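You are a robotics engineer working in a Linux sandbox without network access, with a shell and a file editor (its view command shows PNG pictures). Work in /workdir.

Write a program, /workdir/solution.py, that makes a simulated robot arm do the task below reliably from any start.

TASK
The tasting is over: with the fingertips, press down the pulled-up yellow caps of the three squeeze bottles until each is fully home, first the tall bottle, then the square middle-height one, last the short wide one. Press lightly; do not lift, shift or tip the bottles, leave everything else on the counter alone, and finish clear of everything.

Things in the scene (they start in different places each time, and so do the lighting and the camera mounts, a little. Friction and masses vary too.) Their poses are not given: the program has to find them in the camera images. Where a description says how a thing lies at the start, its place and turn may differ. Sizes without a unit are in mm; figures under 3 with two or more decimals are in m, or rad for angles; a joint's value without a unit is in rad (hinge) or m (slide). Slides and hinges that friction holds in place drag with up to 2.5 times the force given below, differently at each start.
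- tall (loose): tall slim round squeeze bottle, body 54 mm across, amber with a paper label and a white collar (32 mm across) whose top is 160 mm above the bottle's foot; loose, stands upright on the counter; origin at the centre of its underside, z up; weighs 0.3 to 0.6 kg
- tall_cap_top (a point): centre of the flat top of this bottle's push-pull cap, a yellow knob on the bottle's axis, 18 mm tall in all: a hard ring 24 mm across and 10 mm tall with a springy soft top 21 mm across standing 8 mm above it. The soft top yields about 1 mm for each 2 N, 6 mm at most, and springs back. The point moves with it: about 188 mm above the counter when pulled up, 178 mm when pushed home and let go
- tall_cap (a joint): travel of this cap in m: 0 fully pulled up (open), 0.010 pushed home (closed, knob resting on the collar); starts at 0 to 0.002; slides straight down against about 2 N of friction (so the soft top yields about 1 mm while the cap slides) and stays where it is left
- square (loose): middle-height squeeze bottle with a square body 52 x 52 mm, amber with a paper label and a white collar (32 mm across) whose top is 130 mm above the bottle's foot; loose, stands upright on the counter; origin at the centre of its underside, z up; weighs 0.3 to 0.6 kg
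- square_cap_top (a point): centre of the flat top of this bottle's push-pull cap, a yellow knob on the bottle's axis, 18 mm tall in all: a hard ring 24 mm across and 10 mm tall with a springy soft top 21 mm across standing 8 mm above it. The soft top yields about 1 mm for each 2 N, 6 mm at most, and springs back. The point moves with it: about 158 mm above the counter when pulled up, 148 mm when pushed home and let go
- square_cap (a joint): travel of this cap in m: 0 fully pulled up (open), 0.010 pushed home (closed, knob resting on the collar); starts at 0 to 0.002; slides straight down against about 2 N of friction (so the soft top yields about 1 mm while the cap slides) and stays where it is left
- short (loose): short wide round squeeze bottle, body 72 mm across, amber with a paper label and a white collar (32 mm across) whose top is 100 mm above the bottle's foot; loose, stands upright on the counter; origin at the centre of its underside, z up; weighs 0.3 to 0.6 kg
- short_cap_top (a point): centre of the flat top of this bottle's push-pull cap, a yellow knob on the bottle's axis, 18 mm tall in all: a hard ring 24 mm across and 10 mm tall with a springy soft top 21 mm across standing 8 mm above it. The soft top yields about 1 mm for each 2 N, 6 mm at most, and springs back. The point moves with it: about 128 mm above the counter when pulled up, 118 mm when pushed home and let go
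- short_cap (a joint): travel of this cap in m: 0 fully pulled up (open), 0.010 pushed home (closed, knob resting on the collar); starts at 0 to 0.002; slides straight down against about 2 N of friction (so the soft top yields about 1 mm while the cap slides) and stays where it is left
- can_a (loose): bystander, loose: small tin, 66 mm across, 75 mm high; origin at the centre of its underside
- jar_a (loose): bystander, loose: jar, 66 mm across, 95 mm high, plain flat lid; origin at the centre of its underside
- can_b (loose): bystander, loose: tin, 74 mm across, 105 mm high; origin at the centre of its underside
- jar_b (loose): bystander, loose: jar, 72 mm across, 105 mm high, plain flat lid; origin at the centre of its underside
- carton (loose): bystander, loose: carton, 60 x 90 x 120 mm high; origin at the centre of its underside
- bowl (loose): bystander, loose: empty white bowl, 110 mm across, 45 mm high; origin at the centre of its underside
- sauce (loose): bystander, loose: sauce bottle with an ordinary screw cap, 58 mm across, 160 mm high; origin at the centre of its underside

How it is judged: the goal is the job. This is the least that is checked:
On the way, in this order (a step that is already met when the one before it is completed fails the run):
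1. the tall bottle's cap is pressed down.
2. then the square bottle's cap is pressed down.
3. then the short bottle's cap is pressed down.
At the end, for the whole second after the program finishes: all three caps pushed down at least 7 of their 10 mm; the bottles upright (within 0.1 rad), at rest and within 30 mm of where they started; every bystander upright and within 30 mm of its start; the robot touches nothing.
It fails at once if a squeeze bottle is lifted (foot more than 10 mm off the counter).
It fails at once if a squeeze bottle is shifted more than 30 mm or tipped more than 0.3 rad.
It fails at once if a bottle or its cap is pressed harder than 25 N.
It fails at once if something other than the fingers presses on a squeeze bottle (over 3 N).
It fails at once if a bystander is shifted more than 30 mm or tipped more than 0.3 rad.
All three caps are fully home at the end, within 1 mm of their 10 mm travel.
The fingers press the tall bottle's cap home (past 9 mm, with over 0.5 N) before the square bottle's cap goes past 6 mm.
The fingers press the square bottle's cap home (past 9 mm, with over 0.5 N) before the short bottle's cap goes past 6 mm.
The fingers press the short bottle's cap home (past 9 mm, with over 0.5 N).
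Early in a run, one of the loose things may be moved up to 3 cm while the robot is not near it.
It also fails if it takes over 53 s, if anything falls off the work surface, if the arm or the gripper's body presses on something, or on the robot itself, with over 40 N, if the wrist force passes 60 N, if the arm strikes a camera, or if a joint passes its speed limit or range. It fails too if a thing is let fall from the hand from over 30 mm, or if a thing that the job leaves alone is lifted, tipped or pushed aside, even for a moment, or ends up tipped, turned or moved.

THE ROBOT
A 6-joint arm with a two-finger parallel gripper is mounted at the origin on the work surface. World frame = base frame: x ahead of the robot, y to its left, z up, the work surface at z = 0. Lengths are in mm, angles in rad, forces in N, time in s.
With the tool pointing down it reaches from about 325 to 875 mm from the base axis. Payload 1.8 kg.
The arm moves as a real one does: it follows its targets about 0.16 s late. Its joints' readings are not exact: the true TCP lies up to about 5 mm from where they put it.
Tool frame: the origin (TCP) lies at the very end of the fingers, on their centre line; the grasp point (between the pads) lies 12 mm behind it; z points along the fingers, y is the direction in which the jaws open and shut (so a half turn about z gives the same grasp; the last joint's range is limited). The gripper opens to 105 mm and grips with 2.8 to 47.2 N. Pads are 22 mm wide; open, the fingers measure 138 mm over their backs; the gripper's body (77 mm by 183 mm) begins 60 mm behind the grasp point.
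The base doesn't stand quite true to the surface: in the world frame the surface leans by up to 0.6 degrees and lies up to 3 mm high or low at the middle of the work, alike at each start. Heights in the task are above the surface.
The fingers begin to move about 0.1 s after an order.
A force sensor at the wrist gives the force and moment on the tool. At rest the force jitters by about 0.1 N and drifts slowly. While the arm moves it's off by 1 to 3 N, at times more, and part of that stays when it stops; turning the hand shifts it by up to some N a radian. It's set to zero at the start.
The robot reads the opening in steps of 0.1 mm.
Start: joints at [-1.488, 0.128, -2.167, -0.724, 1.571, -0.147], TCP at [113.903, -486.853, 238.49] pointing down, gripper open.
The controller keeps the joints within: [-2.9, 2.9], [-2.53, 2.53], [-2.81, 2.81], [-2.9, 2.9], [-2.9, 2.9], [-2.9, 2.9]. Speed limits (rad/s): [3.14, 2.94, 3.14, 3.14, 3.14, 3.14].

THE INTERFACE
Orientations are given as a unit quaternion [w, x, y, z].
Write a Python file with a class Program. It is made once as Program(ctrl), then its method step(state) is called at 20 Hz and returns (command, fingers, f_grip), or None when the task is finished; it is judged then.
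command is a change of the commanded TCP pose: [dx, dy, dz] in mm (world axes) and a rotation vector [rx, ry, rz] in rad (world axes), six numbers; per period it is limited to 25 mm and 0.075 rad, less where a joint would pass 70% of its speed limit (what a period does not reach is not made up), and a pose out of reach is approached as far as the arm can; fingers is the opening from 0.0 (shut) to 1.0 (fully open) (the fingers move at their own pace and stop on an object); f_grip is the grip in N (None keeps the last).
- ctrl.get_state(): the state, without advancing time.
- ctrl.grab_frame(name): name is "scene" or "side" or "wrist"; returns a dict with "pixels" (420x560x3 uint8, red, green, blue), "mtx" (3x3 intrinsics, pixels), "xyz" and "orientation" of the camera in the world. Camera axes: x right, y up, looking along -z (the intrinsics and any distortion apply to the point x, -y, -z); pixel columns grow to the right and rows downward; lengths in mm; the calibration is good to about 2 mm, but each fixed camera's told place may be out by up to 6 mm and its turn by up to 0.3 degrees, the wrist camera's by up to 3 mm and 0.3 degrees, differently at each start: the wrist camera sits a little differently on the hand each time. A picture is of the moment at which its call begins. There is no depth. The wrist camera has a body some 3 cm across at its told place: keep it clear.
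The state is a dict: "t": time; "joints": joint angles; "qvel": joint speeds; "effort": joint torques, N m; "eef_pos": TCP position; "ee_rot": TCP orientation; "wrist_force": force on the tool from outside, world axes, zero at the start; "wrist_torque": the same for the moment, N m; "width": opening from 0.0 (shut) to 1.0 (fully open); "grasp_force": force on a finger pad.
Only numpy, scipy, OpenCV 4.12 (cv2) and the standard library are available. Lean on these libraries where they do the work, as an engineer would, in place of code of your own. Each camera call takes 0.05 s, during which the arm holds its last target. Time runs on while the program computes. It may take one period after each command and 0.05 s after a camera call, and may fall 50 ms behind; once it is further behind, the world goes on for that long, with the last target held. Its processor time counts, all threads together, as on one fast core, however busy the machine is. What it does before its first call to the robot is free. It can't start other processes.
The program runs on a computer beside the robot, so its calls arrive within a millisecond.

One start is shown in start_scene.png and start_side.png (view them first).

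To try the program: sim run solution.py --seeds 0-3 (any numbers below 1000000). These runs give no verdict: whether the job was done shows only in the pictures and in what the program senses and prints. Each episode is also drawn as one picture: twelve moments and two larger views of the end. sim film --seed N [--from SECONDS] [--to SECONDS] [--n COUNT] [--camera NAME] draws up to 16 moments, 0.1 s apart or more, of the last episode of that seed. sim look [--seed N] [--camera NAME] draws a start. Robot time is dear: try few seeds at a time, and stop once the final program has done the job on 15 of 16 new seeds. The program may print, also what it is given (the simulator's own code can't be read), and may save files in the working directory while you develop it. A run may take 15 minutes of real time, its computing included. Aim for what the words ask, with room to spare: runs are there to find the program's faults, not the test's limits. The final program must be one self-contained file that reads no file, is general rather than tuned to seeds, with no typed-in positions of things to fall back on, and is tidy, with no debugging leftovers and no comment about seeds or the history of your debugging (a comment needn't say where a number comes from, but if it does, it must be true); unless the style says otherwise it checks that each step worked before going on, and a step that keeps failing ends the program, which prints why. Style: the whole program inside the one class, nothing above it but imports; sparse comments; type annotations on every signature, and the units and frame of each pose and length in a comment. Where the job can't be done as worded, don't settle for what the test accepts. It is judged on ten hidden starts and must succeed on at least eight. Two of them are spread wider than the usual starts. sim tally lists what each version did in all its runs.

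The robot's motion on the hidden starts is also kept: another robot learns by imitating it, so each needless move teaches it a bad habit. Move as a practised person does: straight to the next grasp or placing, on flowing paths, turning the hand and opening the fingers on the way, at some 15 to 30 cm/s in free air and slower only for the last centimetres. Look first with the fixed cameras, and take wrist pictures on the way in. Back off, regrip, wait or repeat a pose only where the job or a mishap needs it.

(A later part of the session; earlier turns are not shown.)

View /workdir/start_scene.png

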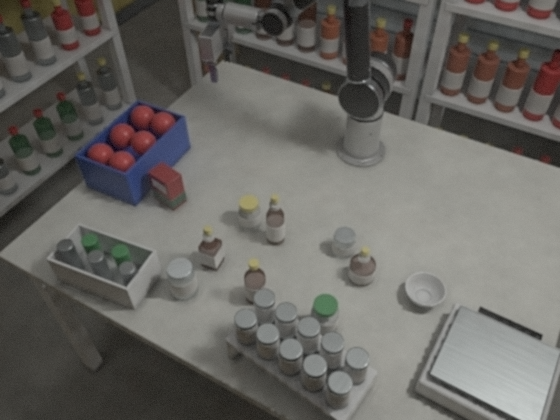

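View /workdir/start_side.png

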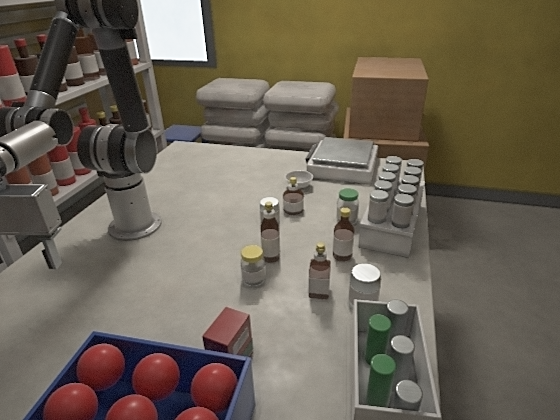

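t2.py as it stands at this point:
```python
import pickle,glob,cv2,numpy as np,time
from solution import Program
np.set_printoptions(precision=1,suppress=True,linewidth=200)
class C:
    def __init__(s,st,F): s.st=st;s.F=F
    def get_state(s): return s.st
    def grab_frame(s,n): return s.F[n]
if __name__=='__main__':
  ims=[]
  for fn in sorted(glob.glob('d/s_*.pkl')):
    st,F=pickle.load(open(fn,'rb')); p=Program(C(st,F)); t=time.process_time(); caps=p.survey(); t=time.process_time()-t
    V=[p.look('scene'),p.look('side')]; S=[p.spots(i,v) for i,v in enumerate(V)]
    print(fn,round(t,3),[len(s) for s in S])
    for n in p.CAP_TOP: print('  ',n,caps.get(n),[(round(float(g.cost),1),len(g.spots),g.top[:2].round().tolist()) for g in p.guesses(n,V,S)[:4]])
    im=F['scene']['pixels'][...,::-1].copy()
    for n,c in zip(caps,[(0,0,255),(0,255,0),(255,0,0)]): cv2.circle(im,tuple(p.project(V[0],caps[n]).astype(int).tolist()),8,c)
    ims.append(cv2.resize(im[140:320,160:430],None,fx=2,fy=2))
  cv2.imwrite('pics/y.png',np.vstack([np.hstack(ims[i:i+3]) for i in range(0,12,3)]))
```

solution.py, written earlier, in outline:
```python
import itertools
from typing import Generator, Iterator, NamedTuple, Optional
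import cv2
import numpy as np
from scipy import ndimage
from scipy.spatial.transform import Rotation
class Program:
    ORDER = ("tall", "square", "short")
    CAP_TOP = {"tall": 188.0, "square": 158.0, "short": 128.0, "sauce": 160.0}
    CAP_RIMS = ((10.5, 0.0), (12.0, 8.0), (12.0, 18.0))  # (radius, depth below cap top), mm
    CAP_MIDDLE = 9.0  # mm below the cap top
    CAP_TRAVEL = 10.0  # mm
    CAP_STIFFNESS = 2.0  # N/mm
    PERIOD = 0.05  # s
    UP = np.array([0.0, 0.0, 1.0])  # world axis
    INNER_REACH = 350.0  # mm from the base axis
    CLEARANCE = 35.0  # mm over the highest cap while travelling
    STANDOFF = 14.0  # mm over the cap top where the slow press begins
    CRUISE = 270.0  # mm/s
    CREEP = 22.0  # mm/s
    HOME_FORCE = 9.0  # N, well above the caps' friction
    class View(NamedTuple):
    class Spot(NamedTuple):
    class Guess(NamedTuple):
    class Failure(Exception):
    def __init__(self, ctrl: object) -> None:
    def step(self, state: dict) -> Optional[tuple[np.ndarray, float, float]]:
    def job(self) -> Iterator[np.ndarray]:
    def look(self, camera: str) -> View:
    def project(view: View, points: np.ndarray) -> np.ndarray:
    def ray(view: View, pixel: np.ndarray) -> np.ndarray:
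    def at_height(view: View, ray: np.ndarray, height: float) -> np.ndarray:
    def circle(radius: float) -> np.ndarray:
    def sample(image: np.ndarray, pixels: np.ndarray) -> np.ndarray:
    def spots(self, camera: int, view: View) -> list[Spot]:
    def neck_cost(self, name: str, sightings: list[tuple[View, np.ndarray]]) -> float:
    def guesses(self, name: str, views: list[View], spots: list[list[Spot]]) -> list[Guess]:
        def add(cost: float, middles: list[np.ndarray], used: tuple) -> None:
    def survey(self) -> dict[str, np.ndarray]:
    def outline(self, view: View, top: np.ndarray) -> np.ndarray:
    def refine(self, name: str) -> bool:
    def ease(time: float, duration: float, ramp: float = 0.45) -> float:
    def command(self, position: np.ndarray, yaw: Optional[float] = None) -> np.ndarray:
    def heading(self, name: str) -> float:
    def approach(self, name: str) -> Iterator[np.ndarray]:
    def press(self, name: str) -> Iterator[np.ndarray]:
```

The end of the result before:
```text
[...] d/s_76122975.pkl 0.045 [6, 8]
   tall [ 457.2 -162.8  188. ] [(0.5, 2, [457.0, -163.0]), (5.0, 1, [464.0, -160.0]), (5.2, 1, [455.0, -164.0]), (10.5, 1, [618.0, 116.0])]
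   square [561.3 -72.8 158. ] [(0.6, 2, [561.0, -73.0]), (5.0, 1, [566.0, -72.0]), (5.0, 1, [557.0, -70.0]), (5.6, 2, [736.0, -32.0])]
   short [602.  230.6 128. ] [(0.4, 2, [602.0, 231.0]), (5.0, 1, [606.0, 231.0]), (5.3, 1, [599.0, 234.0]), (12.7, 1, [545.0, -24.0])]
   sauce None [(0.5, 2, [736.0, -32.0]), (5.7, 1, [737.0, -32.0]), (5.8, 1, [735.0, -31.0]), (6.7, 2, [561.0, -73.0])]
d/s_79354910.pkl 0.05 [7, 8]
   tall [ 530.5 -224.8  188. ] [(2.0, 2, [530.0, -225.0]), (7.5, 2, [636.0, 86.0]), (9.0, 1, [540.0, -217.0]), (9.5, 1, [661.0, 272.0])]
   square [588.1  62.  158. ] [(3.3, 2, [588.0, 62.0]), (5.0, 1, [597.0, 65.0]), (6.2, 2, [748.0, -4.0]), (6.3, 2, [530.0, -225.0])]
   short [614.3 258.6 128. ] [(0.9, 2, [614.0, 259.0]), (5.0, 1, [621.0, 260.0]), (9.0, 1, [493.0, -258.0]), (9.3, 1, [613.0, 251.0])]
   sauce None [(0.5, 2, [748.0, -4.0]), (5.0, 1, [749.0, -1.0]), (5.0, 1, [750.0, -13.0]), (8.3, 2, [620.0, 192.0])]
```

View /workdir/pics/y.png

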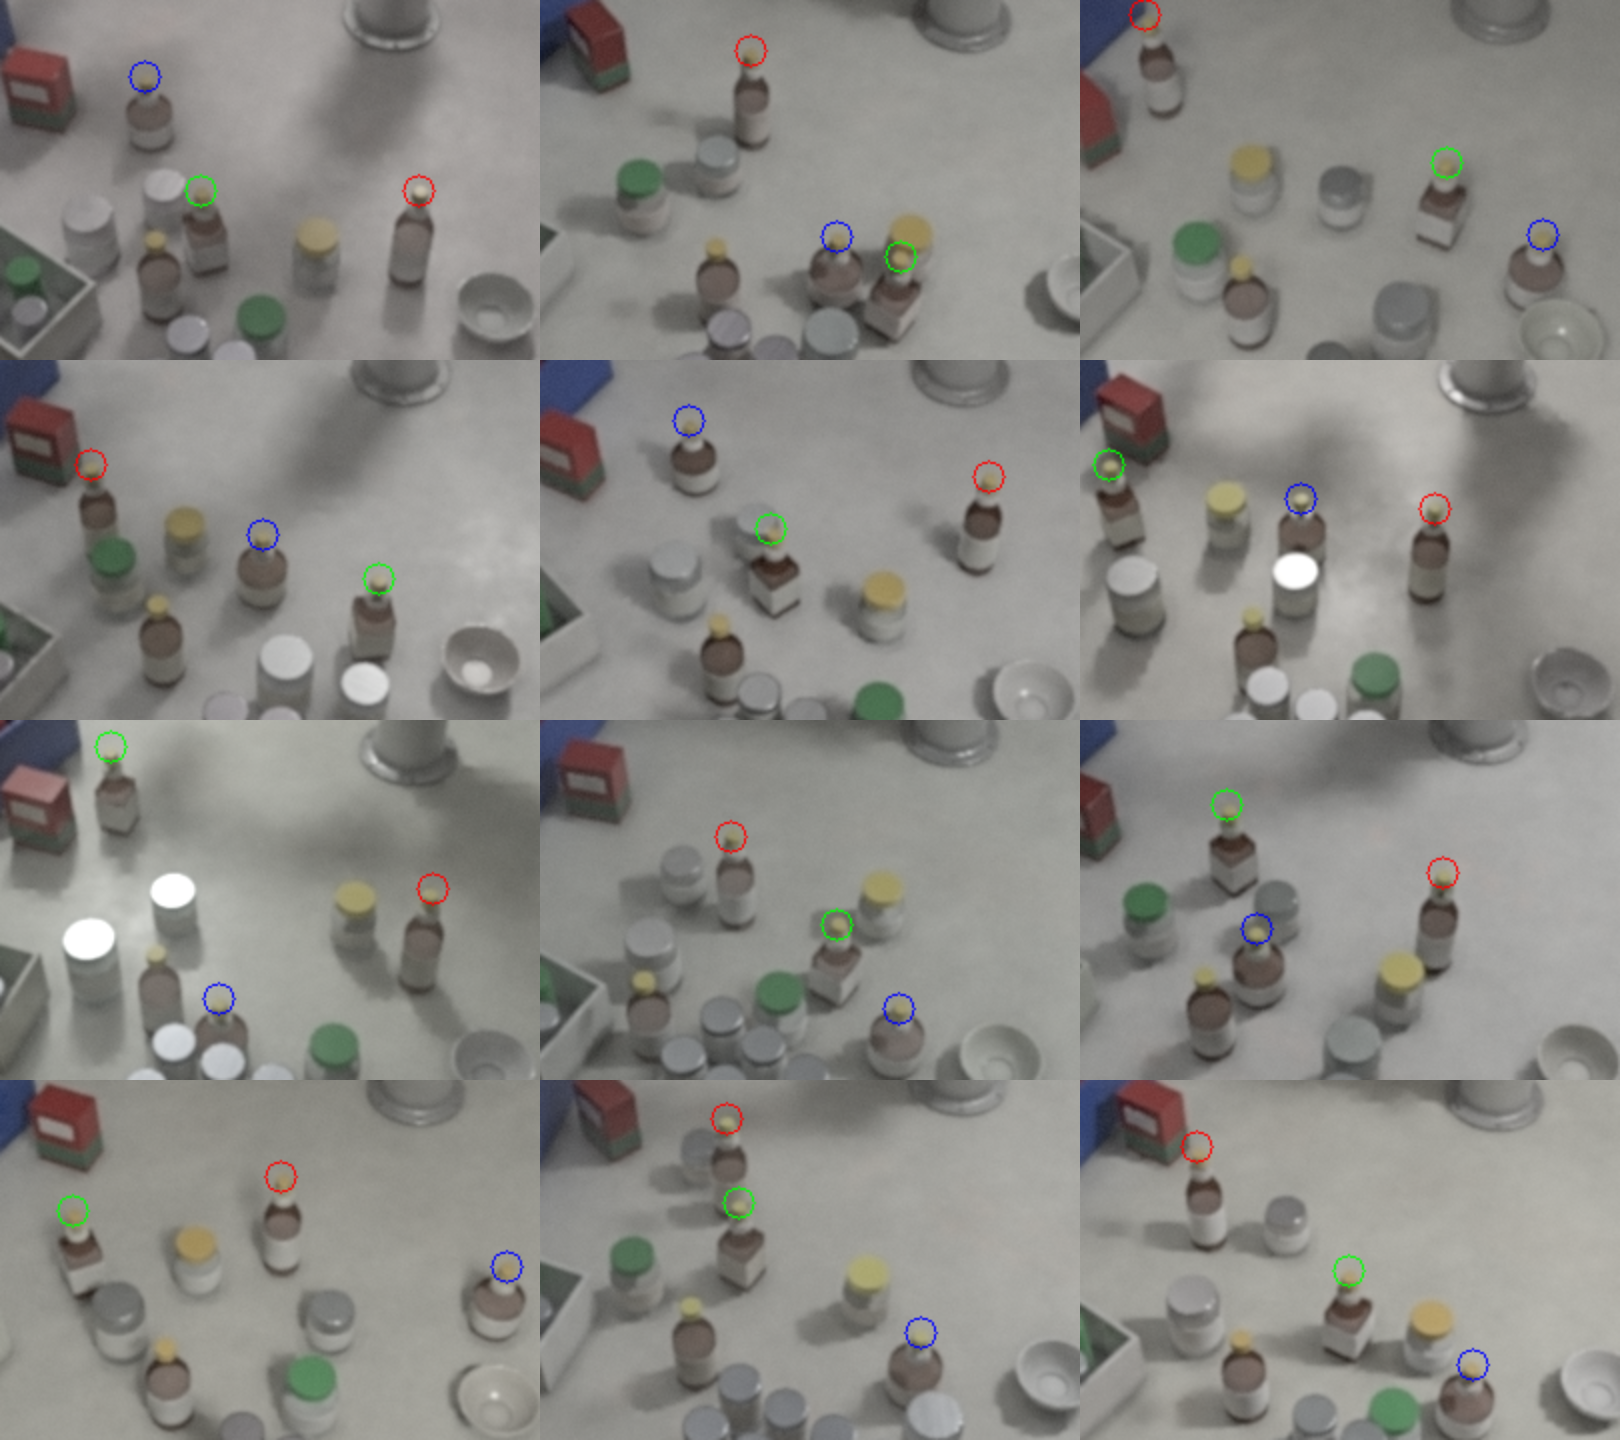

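```bash
cd /workdir; cat solution.py devtail.py > dev.py; sim run dev.py --seeds 0
cat > t3.py <<'E'
import pickle,glob,cv2,numpy as np,sys,os
from solution import Program
from t2 import C
np.set_printoptions(precision=1,suppress=True,linewidth=200)
fn=max(glob.glob('d/r_*'),key=os.path.getmtime) if len(sys.argv)<2 else f'd/r_{sys.argv[1]}.pkl'
log,fr,caps=pickle.load(open(fn,'rb'))
for st,p,ph in log: print('%.2f'%st['t'],ph,p,st['eef_pos']-p,st['wrist_force'],'%.2f'%st['width'])
ims=[]
for n,st,f,c,cur in fr[:-3]:
    if n!='wrist':continue
    p=Program(C(st,{n:f})); v=p.look(n); im=f['pixels'][...,::-1].copy(); t=np.append(caps[cur][:2],c[cur][2])
    cv2.polylines(im,[np.rint(p.outline(v,t)).astype(np.int32)],True,(0,0,255)); ims.append(im)
while len(ims)%3: ims.append(ims[0]*0)
cv2.imwrite('pics/w.png',np.vstack([np.hstack(ims[i:i+3]) for i in range(0,len(ims),3)]))
E
python3 t3.py
```

View /workdir/pics/w.png

```text
seed 0: ran (13.35 s)
  peaks (forces smoothed over 0.04 s; joint_speed as a share of its limit): {'wrist_N': 12.75, 'joint_speed': 0.2}
  printed:
     ref tall 2.15 False [0. 0.] rel [-101.  -93.   53.]
     ref tall 2.55 True [ 0.9 -2.3] rel [-32. -30.  55.]
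     ref tall 2.8 True [-0.4 -0.5] rel [-8. -3. 44.]
    press tall None 4.7 at [543. -90. 178.] rel [ 1.  -0.6 -4.5]
     ref square 5.55 False [0. 0.] rel [ -25. -137.   54.]
     ref square 5.95 True [ 3.7 -2.7] rel [ -9. -46.  57.]
     ref square 6.2 True [-0.2 -0.2] rel [-6. -6. 49.]
    press square None 8.0 at [580. 101. 148.] rel [ 0.9 -0.5 -3.7]
     ref short 8.7 True [ 4.1 -0.2] rel [ -47. -114.   76.]
     ref short 9.1 True [-0.8 -1.3] rel [-19. -39.  82.]
     ref short 9.35 True [-1.1 -1. ] rel [-5. -6. 73.]
    press short None 11.25 at [632. 225. 118.] rel [ 0.5 -0.2 -2.1]
    key 1362906
seed 0 drawn, picture: /workdir/pics/film_13_0.png
1 run
0.00  [ 114.  -486.2  237.6] [-0.1 -0.1  0. ] [0. 0. 0.] 1.00
0.15  [ 114.6 -485.6  237.6] [-0.8 -0.7 -0. ] [-0.   0.1 -0. ] 1.00
0.20  [ 116.4 -483.9  237.6] [-2.6 -2.4 -0. ] [-0.2 -0.  -0.2] 1.00
0.25  [ 119.7 -480.9  237.6] [-5.8 -5.4 -0. ] [-0.1 -0.1  0. ] 0.96
0.30  [ 124.6 -476.3  237.6] [-10.8 -10.   -0. ] [-0.1  0.  -0. ] 0.89
0.35  [ 131.2 -470.1  237.6] [-17.1 -16.1   0. ] [-0.4  0.6  0.1] 0.80
0.40  [ 139.3 -462.5  237.6] [-23.6 -23.2   0.7] [-1.5 -0.7  0.9] 0.72
0.45  [ 148.5 -454.   237.6] [-29.4 -29.2   1. ] [-0.2 -0.6  1.2] 0.62
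0.50  [ 158.3 -444.9  237.6] [-34.  -33.2   0.7] [-0.9 -0.4  0.6] 0.54
0.55  [ 168.2 -435.7  237.6] [-37.1 -35.8   0.5] [-0.8  0.5 -2.1] 0.44
0.60  [ 178.  -426.5  237.6] [-38.9 -37.5   0.8] [-1.9 -0.3 -0.2] 0.35
0.65  [ 187.9 -417.2  237.6] [-39.9 -38.8   1.3] [-1.1  1.8  0.1] 0.26
0.70  [ 197.8 -408.   237.6] [-40.4 -39.5   1.7] [-1.9 -0.2  0.2] 0.17
0.75  [ 207.7 -398.8  237.6] [-40.6 -39.9   2. ] [-3.2 -1.7  1.2] 0.08
0.80  [ 217.5 -389.6  237.6] [-40.7 -40.2   2.2] [-1.4  0.4 -1.2] 0.03
0.85  [ 227.4 -380.4  237.6] [-40.6 -40.3   2.3] [-0.1 -1.9  0.3] 0.01
0.90  [ 237.3 -371.2  237.6] [-40.6 -40.3   2.4] [-1.6 -1.2 -0.6] 0.01
0.95  [ 247.2 -362.   237.6] [-40.6 -40.4   2.4] [-1.4 -1.4 -1.4] 0.01
1.00  [ 257.  -352.8  237.6] [-40.6 -40.4   2.4] [-0.   0.4 -1.3] 0.01
1.05  [ 266.9 -343.6  237.6] [-40.5 -40.4   2.5] [-0.6  0.4  0.6] 0.01
1.10  [ 276.8 -334.4  237.6] [-40.5 -40.5   2.5] [-0.4 -0.1 -0.5] 0.01
1.15  [ 286.7 -325.2  237.6] [-40.5 -40.5   2.6] [ 0.4  0.2 -0. ] 0.01
1.20  [ 296.5 -316.   237.6] [-40.4 -40.6   2.6] [ 0.9  1.6 -0.7] 0.01
1.25  [ 306.4 -306.8  237.6] [-40.4 -40.6   2.7] [-1.2  0.3  0. ] 0.01
1.30  [ 316.3 -297.6  237.6] [-40.3 -40.6   2.7] [-2.8 -0.4 -0.5] 0.01
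1.35  [ 326.2 -288.4  237.6] [-40.3 -40.6   2.8] [-1.6  1.7 -2.6] 0.01
1.40  [ 336.  -279.2  237.6] [-40.2 -40.7   2.8] [-0.7  2.2 -0.9] 0.01
1.45  [ 345.9 -270.   237.6] [-40.3 -40.5   2.8] [-0.8 -2.  -0.2] 0.01
1.50  [ 355.8 -260.8  237.6] [-40.7 -40.    2.8] [ 0.   1.4 -0.1] 0.01
1.55  [ 365.7 -251.6  237.6] [-41.3 -39.2   2.8] [-1.   1.1  0.5] 0.01
1.60  [ 375.5 -242.4  237.6] [-42.2 -38.2   2.4] [-0.7  1.4  1.1] 0.01
1.65  [ 385.4 -233.1  237.6] [-43.1 -37.3   1.9] [-0.7  1.3  1.8] 0.01
1.70  [ 395.3 -223.9  237.6] [-43.4 -37.2   1.9] [-0.9  0.2 -0.2] 0.01
1.75  [ 405.2 -214.7  237.6] [-43.4 -37.3   2. ] [-1.1  1.2 -0.4] 0.01
1.80  [ 415.  -205.5  237.6] [-43.5 -37.4   2. ] [-2.2  0.9 -0.6] 0.01
1.85  [ 424.9 -196.3  237.6] [-43.5 -37.5   2. ] [ 0.1 -0.6 -0.9] 0.01
1.90  [ 434.8 -187.1  237.6] [-43.6 -37.6   2. ] [-0.2 -0.6 -0. ] 0.01
1.95  [ 444.7 -177.9  237.6] [-43.6 -37.8   2.1] [ 1.2 -0.4 -1. ] 0.01
2.00  [ 454.5 -168.7  237.6] [-43.5 -38.    2.3] [-0.8 -0.5  0.4] 0.01
2.05  [ 464.4 -159.5  237.6] [-43.4 -38.2   2.6] [1.1 0.3 0.4] 0.01
2.10  [ 474.3 -150.3  237.6] [-43.2 -38.4   2.9] [-1.5 -0.1  1.4] 0.01
2.15  [ 484.2 -141.1  237.6] [-42.9 -38.6   3.3] [-2.2  0.9 -0.9] 0.01
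2.25  [ 494.  -131.9  237.6] [-33.5 -30.8   3.8] [0.4 0.2 1.5] 0.01
2.30  [ 503.9 -122.7  237.6] [-36.1 -33.3   3.7] [-1.3  1.1  1. ] 0.01
2.35  [ 513.4 -113.9  237.6] [-38.3 -35.4   3.9] [-1.4 -0.3 -0.9] 0.01
2.40  [ 522.  -105.8  237.6] [-38.6 -35.9   4.5] [-1.4 -0.9 -1.3] 0.01
2.45  [529.2 -99.1 237. ] [-36.8 -34.5   5.6] [-1.6  0.8 -0.5] 0.01
2.50  [534.9 -93.8 235.2] [-33.2 -31.3   7.5] [-2.1 -0.5 -0.6] 0.01
2.55  [539.  -90.9 231.9] [-28.5 -26.   10.7] [-1.4 -0.2  0.1] 0.01
2.65  [541.6 -89.2 227. ] [-16.4 -13.7  13.8] [-0.1  0.1  0.4] 0.01
2.70  [542.7 -88.5 221.2] [-13.   -9.7  18. ] [-1.2  0.9 -0.8] 0.01
2.75  [543.1 -88.5 215.1] [-9.8 -6.3 21.6] [-0.2  0.9 -0.6] 0.01
2.80  [543.1 -88.8 209.7] [-7.5 -3.3 22.7] [-0.3 -0.1 -1.4] 0.01
2.90  [543.  -89.  205.6] [-2.5 -0.9 17.7] [-0.6 -0.9  0.2] 0.01
2.95  [543.  -89.2 203.2] [-0.4 -0.7 16.4] [-0.7 -0.1  0.1] 0.01
3.00  [543.  -89.3 202.2] [ 1.8 -1.1 15. ] [-1.3 -1.9  0.9] 0.01
3.05 tall [543.  -89.6 201.1] [ 2.8 -1.1 13. ] [-1.  -1.3  1.2] 0.01
3.10 tall [543.  -89.6 200. ] [ 2.3 -1.  10.2] [-0.5  0.6  0.2] 0.01
3.15 tall [543.  -89.6 198.9] [ 1.6 -0.8  8. ] [-1.1 -0.4 -0.7] 0.01
3.20 tall [543.  -89.6 197.8] [ 1.1 -0.7  6.9] [-1.6 -0.9 -0.3] 0.01
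3.25 tall [543.  -89.6 196.7] [ 1.  -0.6  6.5] [-1.2 -0.7  0.2] 0.01
3.30 tall [543.  -89.6 195.6] [ 0.9 -0.6  6.5] [-1.2 -0.7 -0.1] 0.01
3.35 tall [543.  -89.6 194.5] [ 0.8 -0.6  6.5] [-1.5 -1.   0.3] 0.01
3.40 tall [543.  -89.6 193.4] [ 0.7 -0.5  6.5] [-1.6 -0.8  0.4] 0.01
3.45 tall [543.  -89.6 192.3] [ 0.6 -0.5  6.4] [-1.6 -0.5  0.5] 0.01
3.50 tall [543.  -89.6 191.2] [ 0.5 -0.5  6.2] [-1.1 -0.1 -0.3] 0.01
3.55 tall [543.  -89.6 190.1] [ 0.4 -0.4  6. ] [-1.1 -0.8 -0.4] 0.01
3.60 tall [543.  -89.6 189. ] [ 0.3 -0.4  5.8] [-1.7 -0.2 -0.7] 0.01
3.65 tall [543.  -89.6 187.9] [ 0.3 -0.4  5.7] [-1.6 -0.5 -0.4] 0.01
3.70 tall [543.  -89.6 186.8] [ 0.2 -0.4  5.6] [-1.4 -0.7  0.1] 0.01
3.75 tall [543.  -89.6 185.7] [ 0.2 -0.4  5.5] [-1.3 -0.4 -0.3] 0.01
3.80 tall [543.  -89.6 184.6] [ 0.2 -0.3  5.5] [-1.  -0.7  0.2] 0.01
3.85 tall [543.  -89.6 183.5] [ 0.2 -0.3  5.4] [-0.9 -0.6  0.2] 0.01
3.90 tall [543.  -89.6 182.4] [ 0.1 -0.4  5.4] [-1.2 -0.8 -0.1] 0.01
3.95 tall [543.  -89.6 181.3] [ 0.3 -0.4  5.6] [-1.9  0.2  1.9] 0.01
4.00 tall [543.  -89.6 180.2] [ 0.5 -0.5  5.8] [-2.6  0.4  3.6] 0.01
4.05 tall [543.  -89.6 179.4] [ 0.8 -0.5  5.9] [-2.   0.1  4.6] 0.01
4.10 tall [543.  -89.6 178.5] [ 0.8 -0.5  5.8] [-1.9 -0.2  4.6] 0.01
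4.15 tall [543.  -89.6 177.6] [ 0.7 -0.5  5.5] [-2.  -0.3  4.4] 0.01
4.20 tall [543.  -89.6 176.8] [ 0.5 -0.4  5.1] [-1.7 -0.2  4.9] 0.01
4.25 tall [543.  -89.6 175.9] [ 0.4 -0.4  4.9] [-1.8 -0.3  4.8] 0.01
4.30 tall [543.  -89.6 175.1] [ 0.3 -0.4  4.7] [-1.7 -0.   4.7] 0.01
4.35 tall [543.  -89.6 174.1] [ 0.3 -0.4  4.7] [-1.8 -0.2  4. ] 0.01
4.40 tall [543.  -89.6 173.2] [ 0.3 -0.4  4.7] [-2.3  0.4  4.4] 0.01
4.45 tall [543.  -89.6 172.3] [ 0.3 -0.4  4.8] [-1.5  0.6  4. ] 0.01
4.50 tall [543.  -89.6 171.4] [ 0.2 -0.3  4.8] [-1.6  0.3  4.3] 0.01
4.55 tall [543.  -89.6 170.6] [ 0.3 -0.4  4.7] [-1.5  0.8  5.6] 0.01
4.60 tall [543.  -89.6 170.1] [ 0.5 -0.4  4.5] [-1.9  0.6  7.1] 0.01
4.65 tall [543.  -89.6 169.8] [ 0.7 -0.5  4.2] [-2.2  0.4  8.2] 0.01
4.70  [543.  -89.6 170.1] [ 1.  -0.6  3.4] [-2.8  0.2  9.6] 0.01
4.75  [543.  -89.6 171.8] [ 1.1 -0.6  1.2] [-2.8  0.1 10.7] 0.01
4.80  [543.  -89.6 175.9] [ 1.3 -0.7 -3.2] [-2.8  0.5 10.7] 0.01
4.85  [543.  -89.6 182.4] [ 1.3 -0.7 -9.8] [-2.9  0.3 11. ] 0.01
4.90  [543.  -89.6 190.6] [  1.3  -0.7 -18. ] [-2.8  0.6 11. ] 0.01
4.95  [543.  -89.5 198.8] [  0.8  -0.6 -26.2] [-1.7  0.5 11.3] 0.01
5.00  [543.1 -88.7 205.8] [ -1.4  -0.8 -32.8] [ 0.6 -1.4  9.5] 0.01
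5.05  [543.5 -86.4 210.4] [ -3.3  -2.6 -34.3] [-0.1 -1.   4. ] 0.01
5.10  [544.2 -82.3 212.6] [ -5.3  -6.4 -31.5] [-2.8 -0.1 -2.2] 0.01
5.15  [545.3 -75.9 213. ] [ -6.8 -12.7 -25.4] [-3.7 -1.2 -2. ] 0.01
5.20  [546.8 -67.2 213. ] [ -7.6 -20.9 -18.5] [-1.2 -2.6 -0.7] 0.01
5.25  [548.6 -56.4 213. ] [ -8.5 -29.6 -12.8] [-1.4 -3.2  1. ] 0.01
5.30  [550.8 -44.2 213. ] [ -9.3 -37.7  -8.8] [-0.6 -2.1 -0.2] 0.01
5.35  [553. -31. 213.] [ -9.8 -44.5  -6. ] [-1.1 -1.4  1.4] 0.01
5.40  [555.3 -17.7 213. ] [-10.  -49.4  -4.3] [-2.5  0.1 -1.5] 0.01
5.45  [557.6  -4.4 213. ] [-10.3 -52.4  -3.5] [-2.1 -1.3  0.4] 0.01
5.50  [559.9   8.9 213. ] [-10.6 -54.2  -2.5] [-2.9 -2.2  0.3] 0.01
5.55  [562.1  22.2 213. ] [-10.6 -55.2  -1.2] [-1.5 -0.1  2. ] 0.01
5.65  [564.4  35.5 213. ] [ -8.3 -44.    1.4] [-2.2  0.3  1.4] 0.01
5.70  [566.7  48.8 213. ] [ -9.1 -47.6   1.7] [-1.3 -1.4  1.2] 0.01
5.75  [568.9  61.8 213. ] [ -9.7 -50.9   1.7] [-1.1 -2.5  0.9] 0.01
5.80  [571.   73.7 213. ] [ -9.8 -51.9   1.7] [-0.3 -1.7  0.7] 0.01
5.85  [572.7  83.9 212.6] [ -9.4 -50.3   2.1] [-1.  -1.8 -0.4] 0.01
5.90  [574.1  92.  211.1] [ -8.6 -46.    3.6] [-1.2 -3.2  1.7] 0.01
5.95  [576.2  97.  208. ] [ -8.6 -38.8   6.7] [ 0.8 -0.6  1.5] 0.01
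6.05  [577.6 100.1 203.1] [ -6.6 -21.1  10.5] [-1.2  0.2  0.5] 0.01
6.10  [578.5 101.5 196.9] [ -6.3 -15.7  15.6] [-0.9  0.4  0.9] 0.01
6.15  [579.  101.7 190.2] [ -5.7 -10.9  20.6] [-1.8 -0.2  1.5] 0.01
6.20  [579.2 101.5 183.7] [-5.3 -6.8 23.3] [-1.9 -0.7  0.6] 0.01
6.30  [579.3 101.3 178.4] [-2.3 -2.2 19.5] [-2.5 -1.8  0.1] 0.01
6.35  [579.4 101.2 174.7] [-0.8 -1.2 19. ] [-2.  -1.   0.4] 0.01
6.40  [579.5 101.1 172.7] [ 1.3 -0.7 17.8] [-1.6 -0.7 -0.7] 0.01
6.45 square [579.6 100.9 171.6] [ 2.6 -0.5 15.5] [-1.1 -0.5  0.2] 0.01
6.50 square [579.6 100.9 170.5] [ 2.4 -0.5 12. ] [-2.7 -1.2 -0.6] 0.01
6.55 square [579.6 100.9 169.4] [ 1.6 -0.5  8.7] [-2.7 -1.9 -0.8] 0.01
6.60 square [579.6 100.9 168.3] [ 1.  -0.5  6.7] [-1.9 -1.2 -0.6] 0.01
6.65 square [579.6 100.9 167.2] [ 0.8 -0.5  5.9] [-1.  -0.9 -0.4] 0.01
6.70 square [579.6 100.9 166.1] [ 0.7 -0.5  5.8] [-0.7 -0.7  0.3] 0.01
6.75 square [579.6 100.9 165. ] [ 0.8 -0.5  6.1] [-1.3 -0.8  0.2] 0.01
6.80 square [579.6 100.9 163.9] [ 0.8 -0.5  6.3] [-1.7 -0.9  0. ] 0.01
6.85 square [579.6 100.9 162.8] [ 0.7 -0.5  6.4] [-0.9 -0.9  0.6] 0.01
6.90 square [579.6 100.9 161.7] [ 0.6 -0.5  6.4] [-1.8 -0.8  1. ] 0.01
6.95 square [579.6 100.9 160.6] [ 0.5 -0.5  6.2] [-1.7 -0.7  0.5] 0.01
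7.00 square [579.6 100.9 159.5] [ 0.4 -0.5  6. ] [-1.5 -0.6  0.2] 0.01
7.05 square [579.6 100.9 158.4] [ 0.3 -0.6  5.8] [-1.4 -1.3  0.4] 0.01
7.10 square [579.6 100.9 157.3] [ 0.2 -0.6  5.6] [-1.3 -0.5  0.5] 0.01
7.15 square [579.6 100.9 156.2] [ 0.2 -0.5  5.5] [-1.2 -0.3  0.7] 0.01
7.20 square [579.6 100.9 155.1] [ 0.1 -0.6  5.5] [-1.6 -0.6  0.1] 0.01
7.25 square [579.6 100.9 154. ] [ 0.1 -0.5  5.5] [-1.6 -0.4  0.1] 0.01
7.30 square [579.6 100.9 152.9] [ 0.3 -0.5  5.6] [-2.3 -0.7  2.2] 0.01
7.35 square [579.6 100.9 151.8] [ 0.5 -0.5  5.9] [-2.1 -0.7  4.2] 0.01
7.40 square [579.6 100.9 150.8] [ 0.7 -0.5  6. ] [-2.3 -0.5  4.4] 0.01
7.45 square [579.6 100.9 149.7] [ 0.7 -0.5  6. ] [-2.3 -0.   3.8] 0.01
7.50 square [579.6 100.9 148.6] [ 0.6 -0.5  6. ] [-1.6 -0.4  4. ] 0.01
7.55 square [579.6 100.9 147.5] [ 0.6 -0.5  6. ] [-0.9 -0.1  3.8] 0.01
7.60 square [579.6 100.9 146.4] [ 0.6 -0.5  5.9] [-1.   0.   3.5] 0.01
7.65 square [579.6 100.9 145.3] [ 0.5 -0.5  5.9] [-1.1 -0.3  3.7] 0.01
7.70 square [579.6 100.9 144.2] [ 0.5 -0.5  5.8] [-0.6  0.2  3.5] 0.01
7.75 square [579.6 100.9 143.2] [ 0.4 -0.5  5.8] [-1.   0.   3.9] 0.01
7.80 square [579.6 100.9 142.1] [ 0.4 -0.5  5.6] [-0.3  0.2  4. ] 0.01
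7.85 square [579.6 100.9 141.3] [ 0.5 -0.5  5.4] [-1.1 -0.1  6.2] 0.01
7.90 square [579.6 100.9 140.9] [ 0.5 -0.5  4.9] [-2.6  0.4  8.1] 0.01
7.95 square [579.6 100.9 140.6] [ 0.7 -0.5  4.4] [-3.5  0.1  9.5] 0.01
8.00  [579.6 100.9 140.8] [ 0.9 -0.5  3.4] [-3.9 -0.6 10.6] 0.01
8.05  [579.6 100.9 142.5] [ 1.1 -0.5  1.3] [-3.3 -0.4 11.1] 0.01
8.10  [579.6 100.9 146.6] [ 1.3 -0.5 -3.1] [-4.1 -0.5 14. ] 0.01
8.15  [579.6 100.9 153.7] [  1.4  -0.5 -10.1] [-3.2 -0.8 12.5] 0.01
8.20  [579.6 100.9 163.4] [  1.4  -0.5 -19.8] [-3.  -0.9 12.5] 0.01
8.25  [579.6 100.9 174.7] [  1.2  -0.5 -30.9] [ 1.  -1.  11.4] 0.01
8.30  [579.7 101.  186.2] [ -0.8  -0.7 -41.8] [ 2.  -0.8  9.9] 0.01
8.35  [579.9 101.7 196.6] [ -3.7  -1.5 -49.2] [-1.4 -2.4  4.5] 0.01
8.40  [580.7 103.6 204.7] [ -6.6  -3.5 -51.5] [-1.9 -1.4 -0.1] 0.01
8.45  [582.2 107.4 209.9] [ -8.4  -7.3 -47.6] [-3.6 -1.2 -0.4] 0.01
8.50  [584.5 113.3 212.4] [ -9.7 -13.  -39.1] [-1.7 -1.2 -0. ] 0.01
8.55  [587.7 121.3 213. ] [-11.4 -20.  -28.8] [-1.  -2.2 -0. ] 0.01
8.60  [591.7 131.3 213. ] [-13.6 -27.6 -19.6] [-1.1 -2.3 -0. ] 0.01
8.65  [596.2 142.8 213. ] [-16.1 -35.2 -13. ] [-1.8 -4.2 -0.6] 0.01
8.70  [601.7 155.1 213. ] [-19.1 -41.9  -9. ] [-1.6 -3.  -0.1] 0.01
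8.80  [607.2 167.6 213. ] [-18.2 -39.   -2.9] [-0.5 -0.2  0. ] 0.01
8.85  [612.7 180.1 213. ] [-20.9 -44.1  -2.3] [-3.1 -0.7 -1.3] 0.01
8.90  [618. 192. 213.] [-22.6 -47.7  -2. ] [-1.6 -2.8 -0.4] 0.01
8.95  [622.8 202.6 212.9] [-22.9 -48.6  -1.6] [-4.4 -3.  -1. ] 0.01
9.00  [626.7 211.5 212.1] [-21.8 -46.5  -0.9] [-1.8 -2.8  1.6] 0.01
9.05  [629.7 218.2 209.8] [-19.7 -41.9   1.1] [-2.9 -2.4  1. ] 0.01
9.10  [631.6 222.5 205.5] [-16.7 -35.    4.8] [-2.5 -1.4  0.1] 0.01
9.20  [632.6 224.8 199. ] [-10.1 -18.9   8.7] [-0.7 -1.4 -0.6] 0.01
9.25  [633.  225.8 190.7] [ -8.3 -14.   15.2] [-1.3 -0.7  0. ] 0.01
9.30  [633.1 225.9 181.1] [-6.3 -9.7 23. ] [-1.5 -1.2  0.1] 0.01
9.35  [632.7 225.5 171.2] [-4.9 -6.1 29.4] [-1.  -0.8  0.3] 0.01
9.45  [632.5 225.2 161.9] [-1.6 -1.9 28.4] [-1.2 -0.6  1. ] 0.01
9.50  [632.3 225.  154. ] [ 0.5 -0.8 31.5] [-2.3 -0.8  0. ] 0.01
9.55  [632.1 224.9 148.1] [ 2.9  0.1 33.1] [-0.6 -0.9  0.3] 0.01
9.60  [632.1 224.8 144.4] [ 3.8  0.3 30.5] [ 0.6 -1.9  2.6] 0.01
9.65  [632.  224.7 142.5] [ 3.5  0.3 24.5] [-0.  -2.2  0.4] 0.01
9.70 short [631.8 224.6 141.4] [ 3.1  0.3 17.9] [-1.1 -0.6 -0.6] 0.01
9.75 short [631.8 224.6 140.3] [ 2.4  0.2 12.4] [-1.4 -1.6 -0.4] 0.01
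9.80 short [631.8 224.6 139.2] [1.7 0.  8.5] [-1.5 -0.8 -0.3] 0.01
9.85 short [631.8 224.6 138.1] [ 1.1 -0.1  6.4] [-1.6 -1.   0. ] 0.01
9.90 short [631.8 224.6 137. ] [ 0.9 -0.2  5.9] [-2.1 -0.7 -0.4] 0.01
9.95 short [631.8 224.6 135.9] [ 0.9 -0.2  6.3] [-1.6 -0.9  0. ] 0.01
10.00 short [631.8 224.6 134.8] [ 1.  -0.1  6.8] [-1.5 -0.7 -0. ] 0.01
10.05 short [631.8 224.6 133.7] [ 1.  -0.1  7.1] [-1.6 -0.5 -0. ] 0.01
10.10 short [631.8 224.6 132.6] [ 0.9 -0.2  7.1] [-1.1 -1.   0.2] 0.01
10.15 short [631.8 224.6 131.5] [ 0.7 -0.2  6.9] [-1.3 -0.2 -0.4] 0.01
10.20 short [631.8 224.6 130.4] [ 0.5 -0.3  6.5] [-1.7 -0.6 -0.3] 0.01
10.25 short [631.8 224.6 129.3] [ 0.4 -0.3  6.2] [-2.3 -0.8  0.2] 0.01
10.30 short [631.8 224.6 128.2] [ 0.2 -0.3  5.9] [-1.3 -1.4  0.4] 0.01
10.35 short [631.8 224.6 127.1] [ 0.2 -0.3  5.7] [-1.4 -1.6 -0.3] 0.01
10.40 short [631.8 224.6 126. ] [ 0.1 -0.4  5.6] [-1.8 -0.7  0.2] 0.01
10.45 short [631.8 224.6 124.9] [ 0.1 -0.4  5.5] [-1.6 -0.5 -0.3] 0.01
10.50 short [631.8 224.6 123.8] [ 0.1 -0.3  5.5] [-1.8 -1.1  1.9] 0.01
10.55 short [631.8 224.6 122.8] [ 0.3 -0.3  5.7] [-2.3 -1.1  3.3] 0.01
10.60 short [631.8 224.6 121.9] [ 0.5 -0.2  5.9] [-2.3 -1.3  4.6] 0.01
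10.65 short [631.8 224.6 121.1] [ 0.7 -0.2  5.8] [-2.2 -1.5  5. ] 0.01
10.70 short [631.8 224.6 120.3] [ 0.7 -0.2  5.6] [-1.5 -1.3  5.1] 0.01
10.75 short [631.8 224.6 119.5] [ 0.6 -0.2  5.3] [-1.9 -1.2  5. ] 0.01
10.80 short [631.8 224.6 118.6] [ 0.6 -0.2  5.2] [-1.8 -1.2  4.6] 0.01
10.85 short [631.8 224.6 117.7] [ 0.6 -0.2  5.1] [-1.2 -0.8  4.2] 0.01
10.90 short [631.8 224.6 116.8] [ 0.6 -0.2  5.1] [-0.2 -0.4  4.5] 0.01
10.95 short [631.8 224.6 115.9] [ 0.5 -0.2  5.1] [-0.1 -0.5  4.4] 0.01
11.00 short [631.8 224.6 115. ] [ 0.5 -0.3  5.2] [-0.1 -0.4  4. ] 0.01
11.05 short [631.8 224.6 114.1] [ 0.4 -0.3  5.1] [ 0.4 -0.3  4.4] 0.01
11.10 short [631.8 224.6 113.2] [ 0.3 -0.3  4.9] [-0.4 -1.   4.7] 0.01
11.15 short [631.8 224.6 112.6] [ 0.4 -0.3  4.7] [-2.  -0.6  6.3] 0.01
11.20 short [631.8 224.6 112.2] [ 0.4 -0.2  4.3] [-3.2 -0.4  7.7] 0.01
11.25  [631.8 224.6 112.5] [ 0.5 -0.2  3.4] [-3.7 -0.8  9.4] 0.01
11.30  [631.8 224.6 114.2] [ 0.7 -0.2  1.1] [-3.9 -1.6 10.5] 0.01
11.35  [631.8 224.6 118.4] [ 0.8 -0.2 -3.4] [-3.9 -1.5 10.9] 0.01
11.40  [631.8 224.6 125.2] [  0.8  -0.2 -10.3] [-3.8 -1.6 11.1] 0.01
11.45  [631.8 224.6 134. ] [  0.8  -0.2 -19. ] [-3.8 -1.4 10.9] 0.01
11.50  [631.8 224.6 143.2] [  0.8  -0.2 -28.2] [-2.4 -1.1  9.5] 0.01
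11.55  [631.8 224.6 151.5] [ -0.2  -0.4 -35.4] [ 0.6 -0.6  8.2] 0.01
11.60  [631.8 224.6 157.6] [ -2.5  -1.  -39. ] [-0.4 -0.7  3.8] 0.01
11.65  [631.8 224.6 161. ] [ -5.1  -1.6 -38.3] [-1.4 -1.4  0.1] 0.01
11.70  [631.8 224.6 162.1] [ -6.1  -1.8 -32.8] [-2.4 -2.2  0.1] 0.01
11.75  [631.8 224.6 162.2] [ -5.5  -1.7 -24.9] [-1.  -2.8  0.6] 0.01
11.80  [631.8 224.6 162.2] [ -4.5  -1.4 -17.5] [-2.1 -1.1  0.8] 0.01
11.85  [631.8 224.6 162.2] [ -3.4  -1.2 -11.4] [-2.1 -2.   1.3] 0.01
11.90  [631.8 224.6 162.2] [-2.4 -0.9 -7. ] [-0.8 -1.6  0.5] 0.01
```

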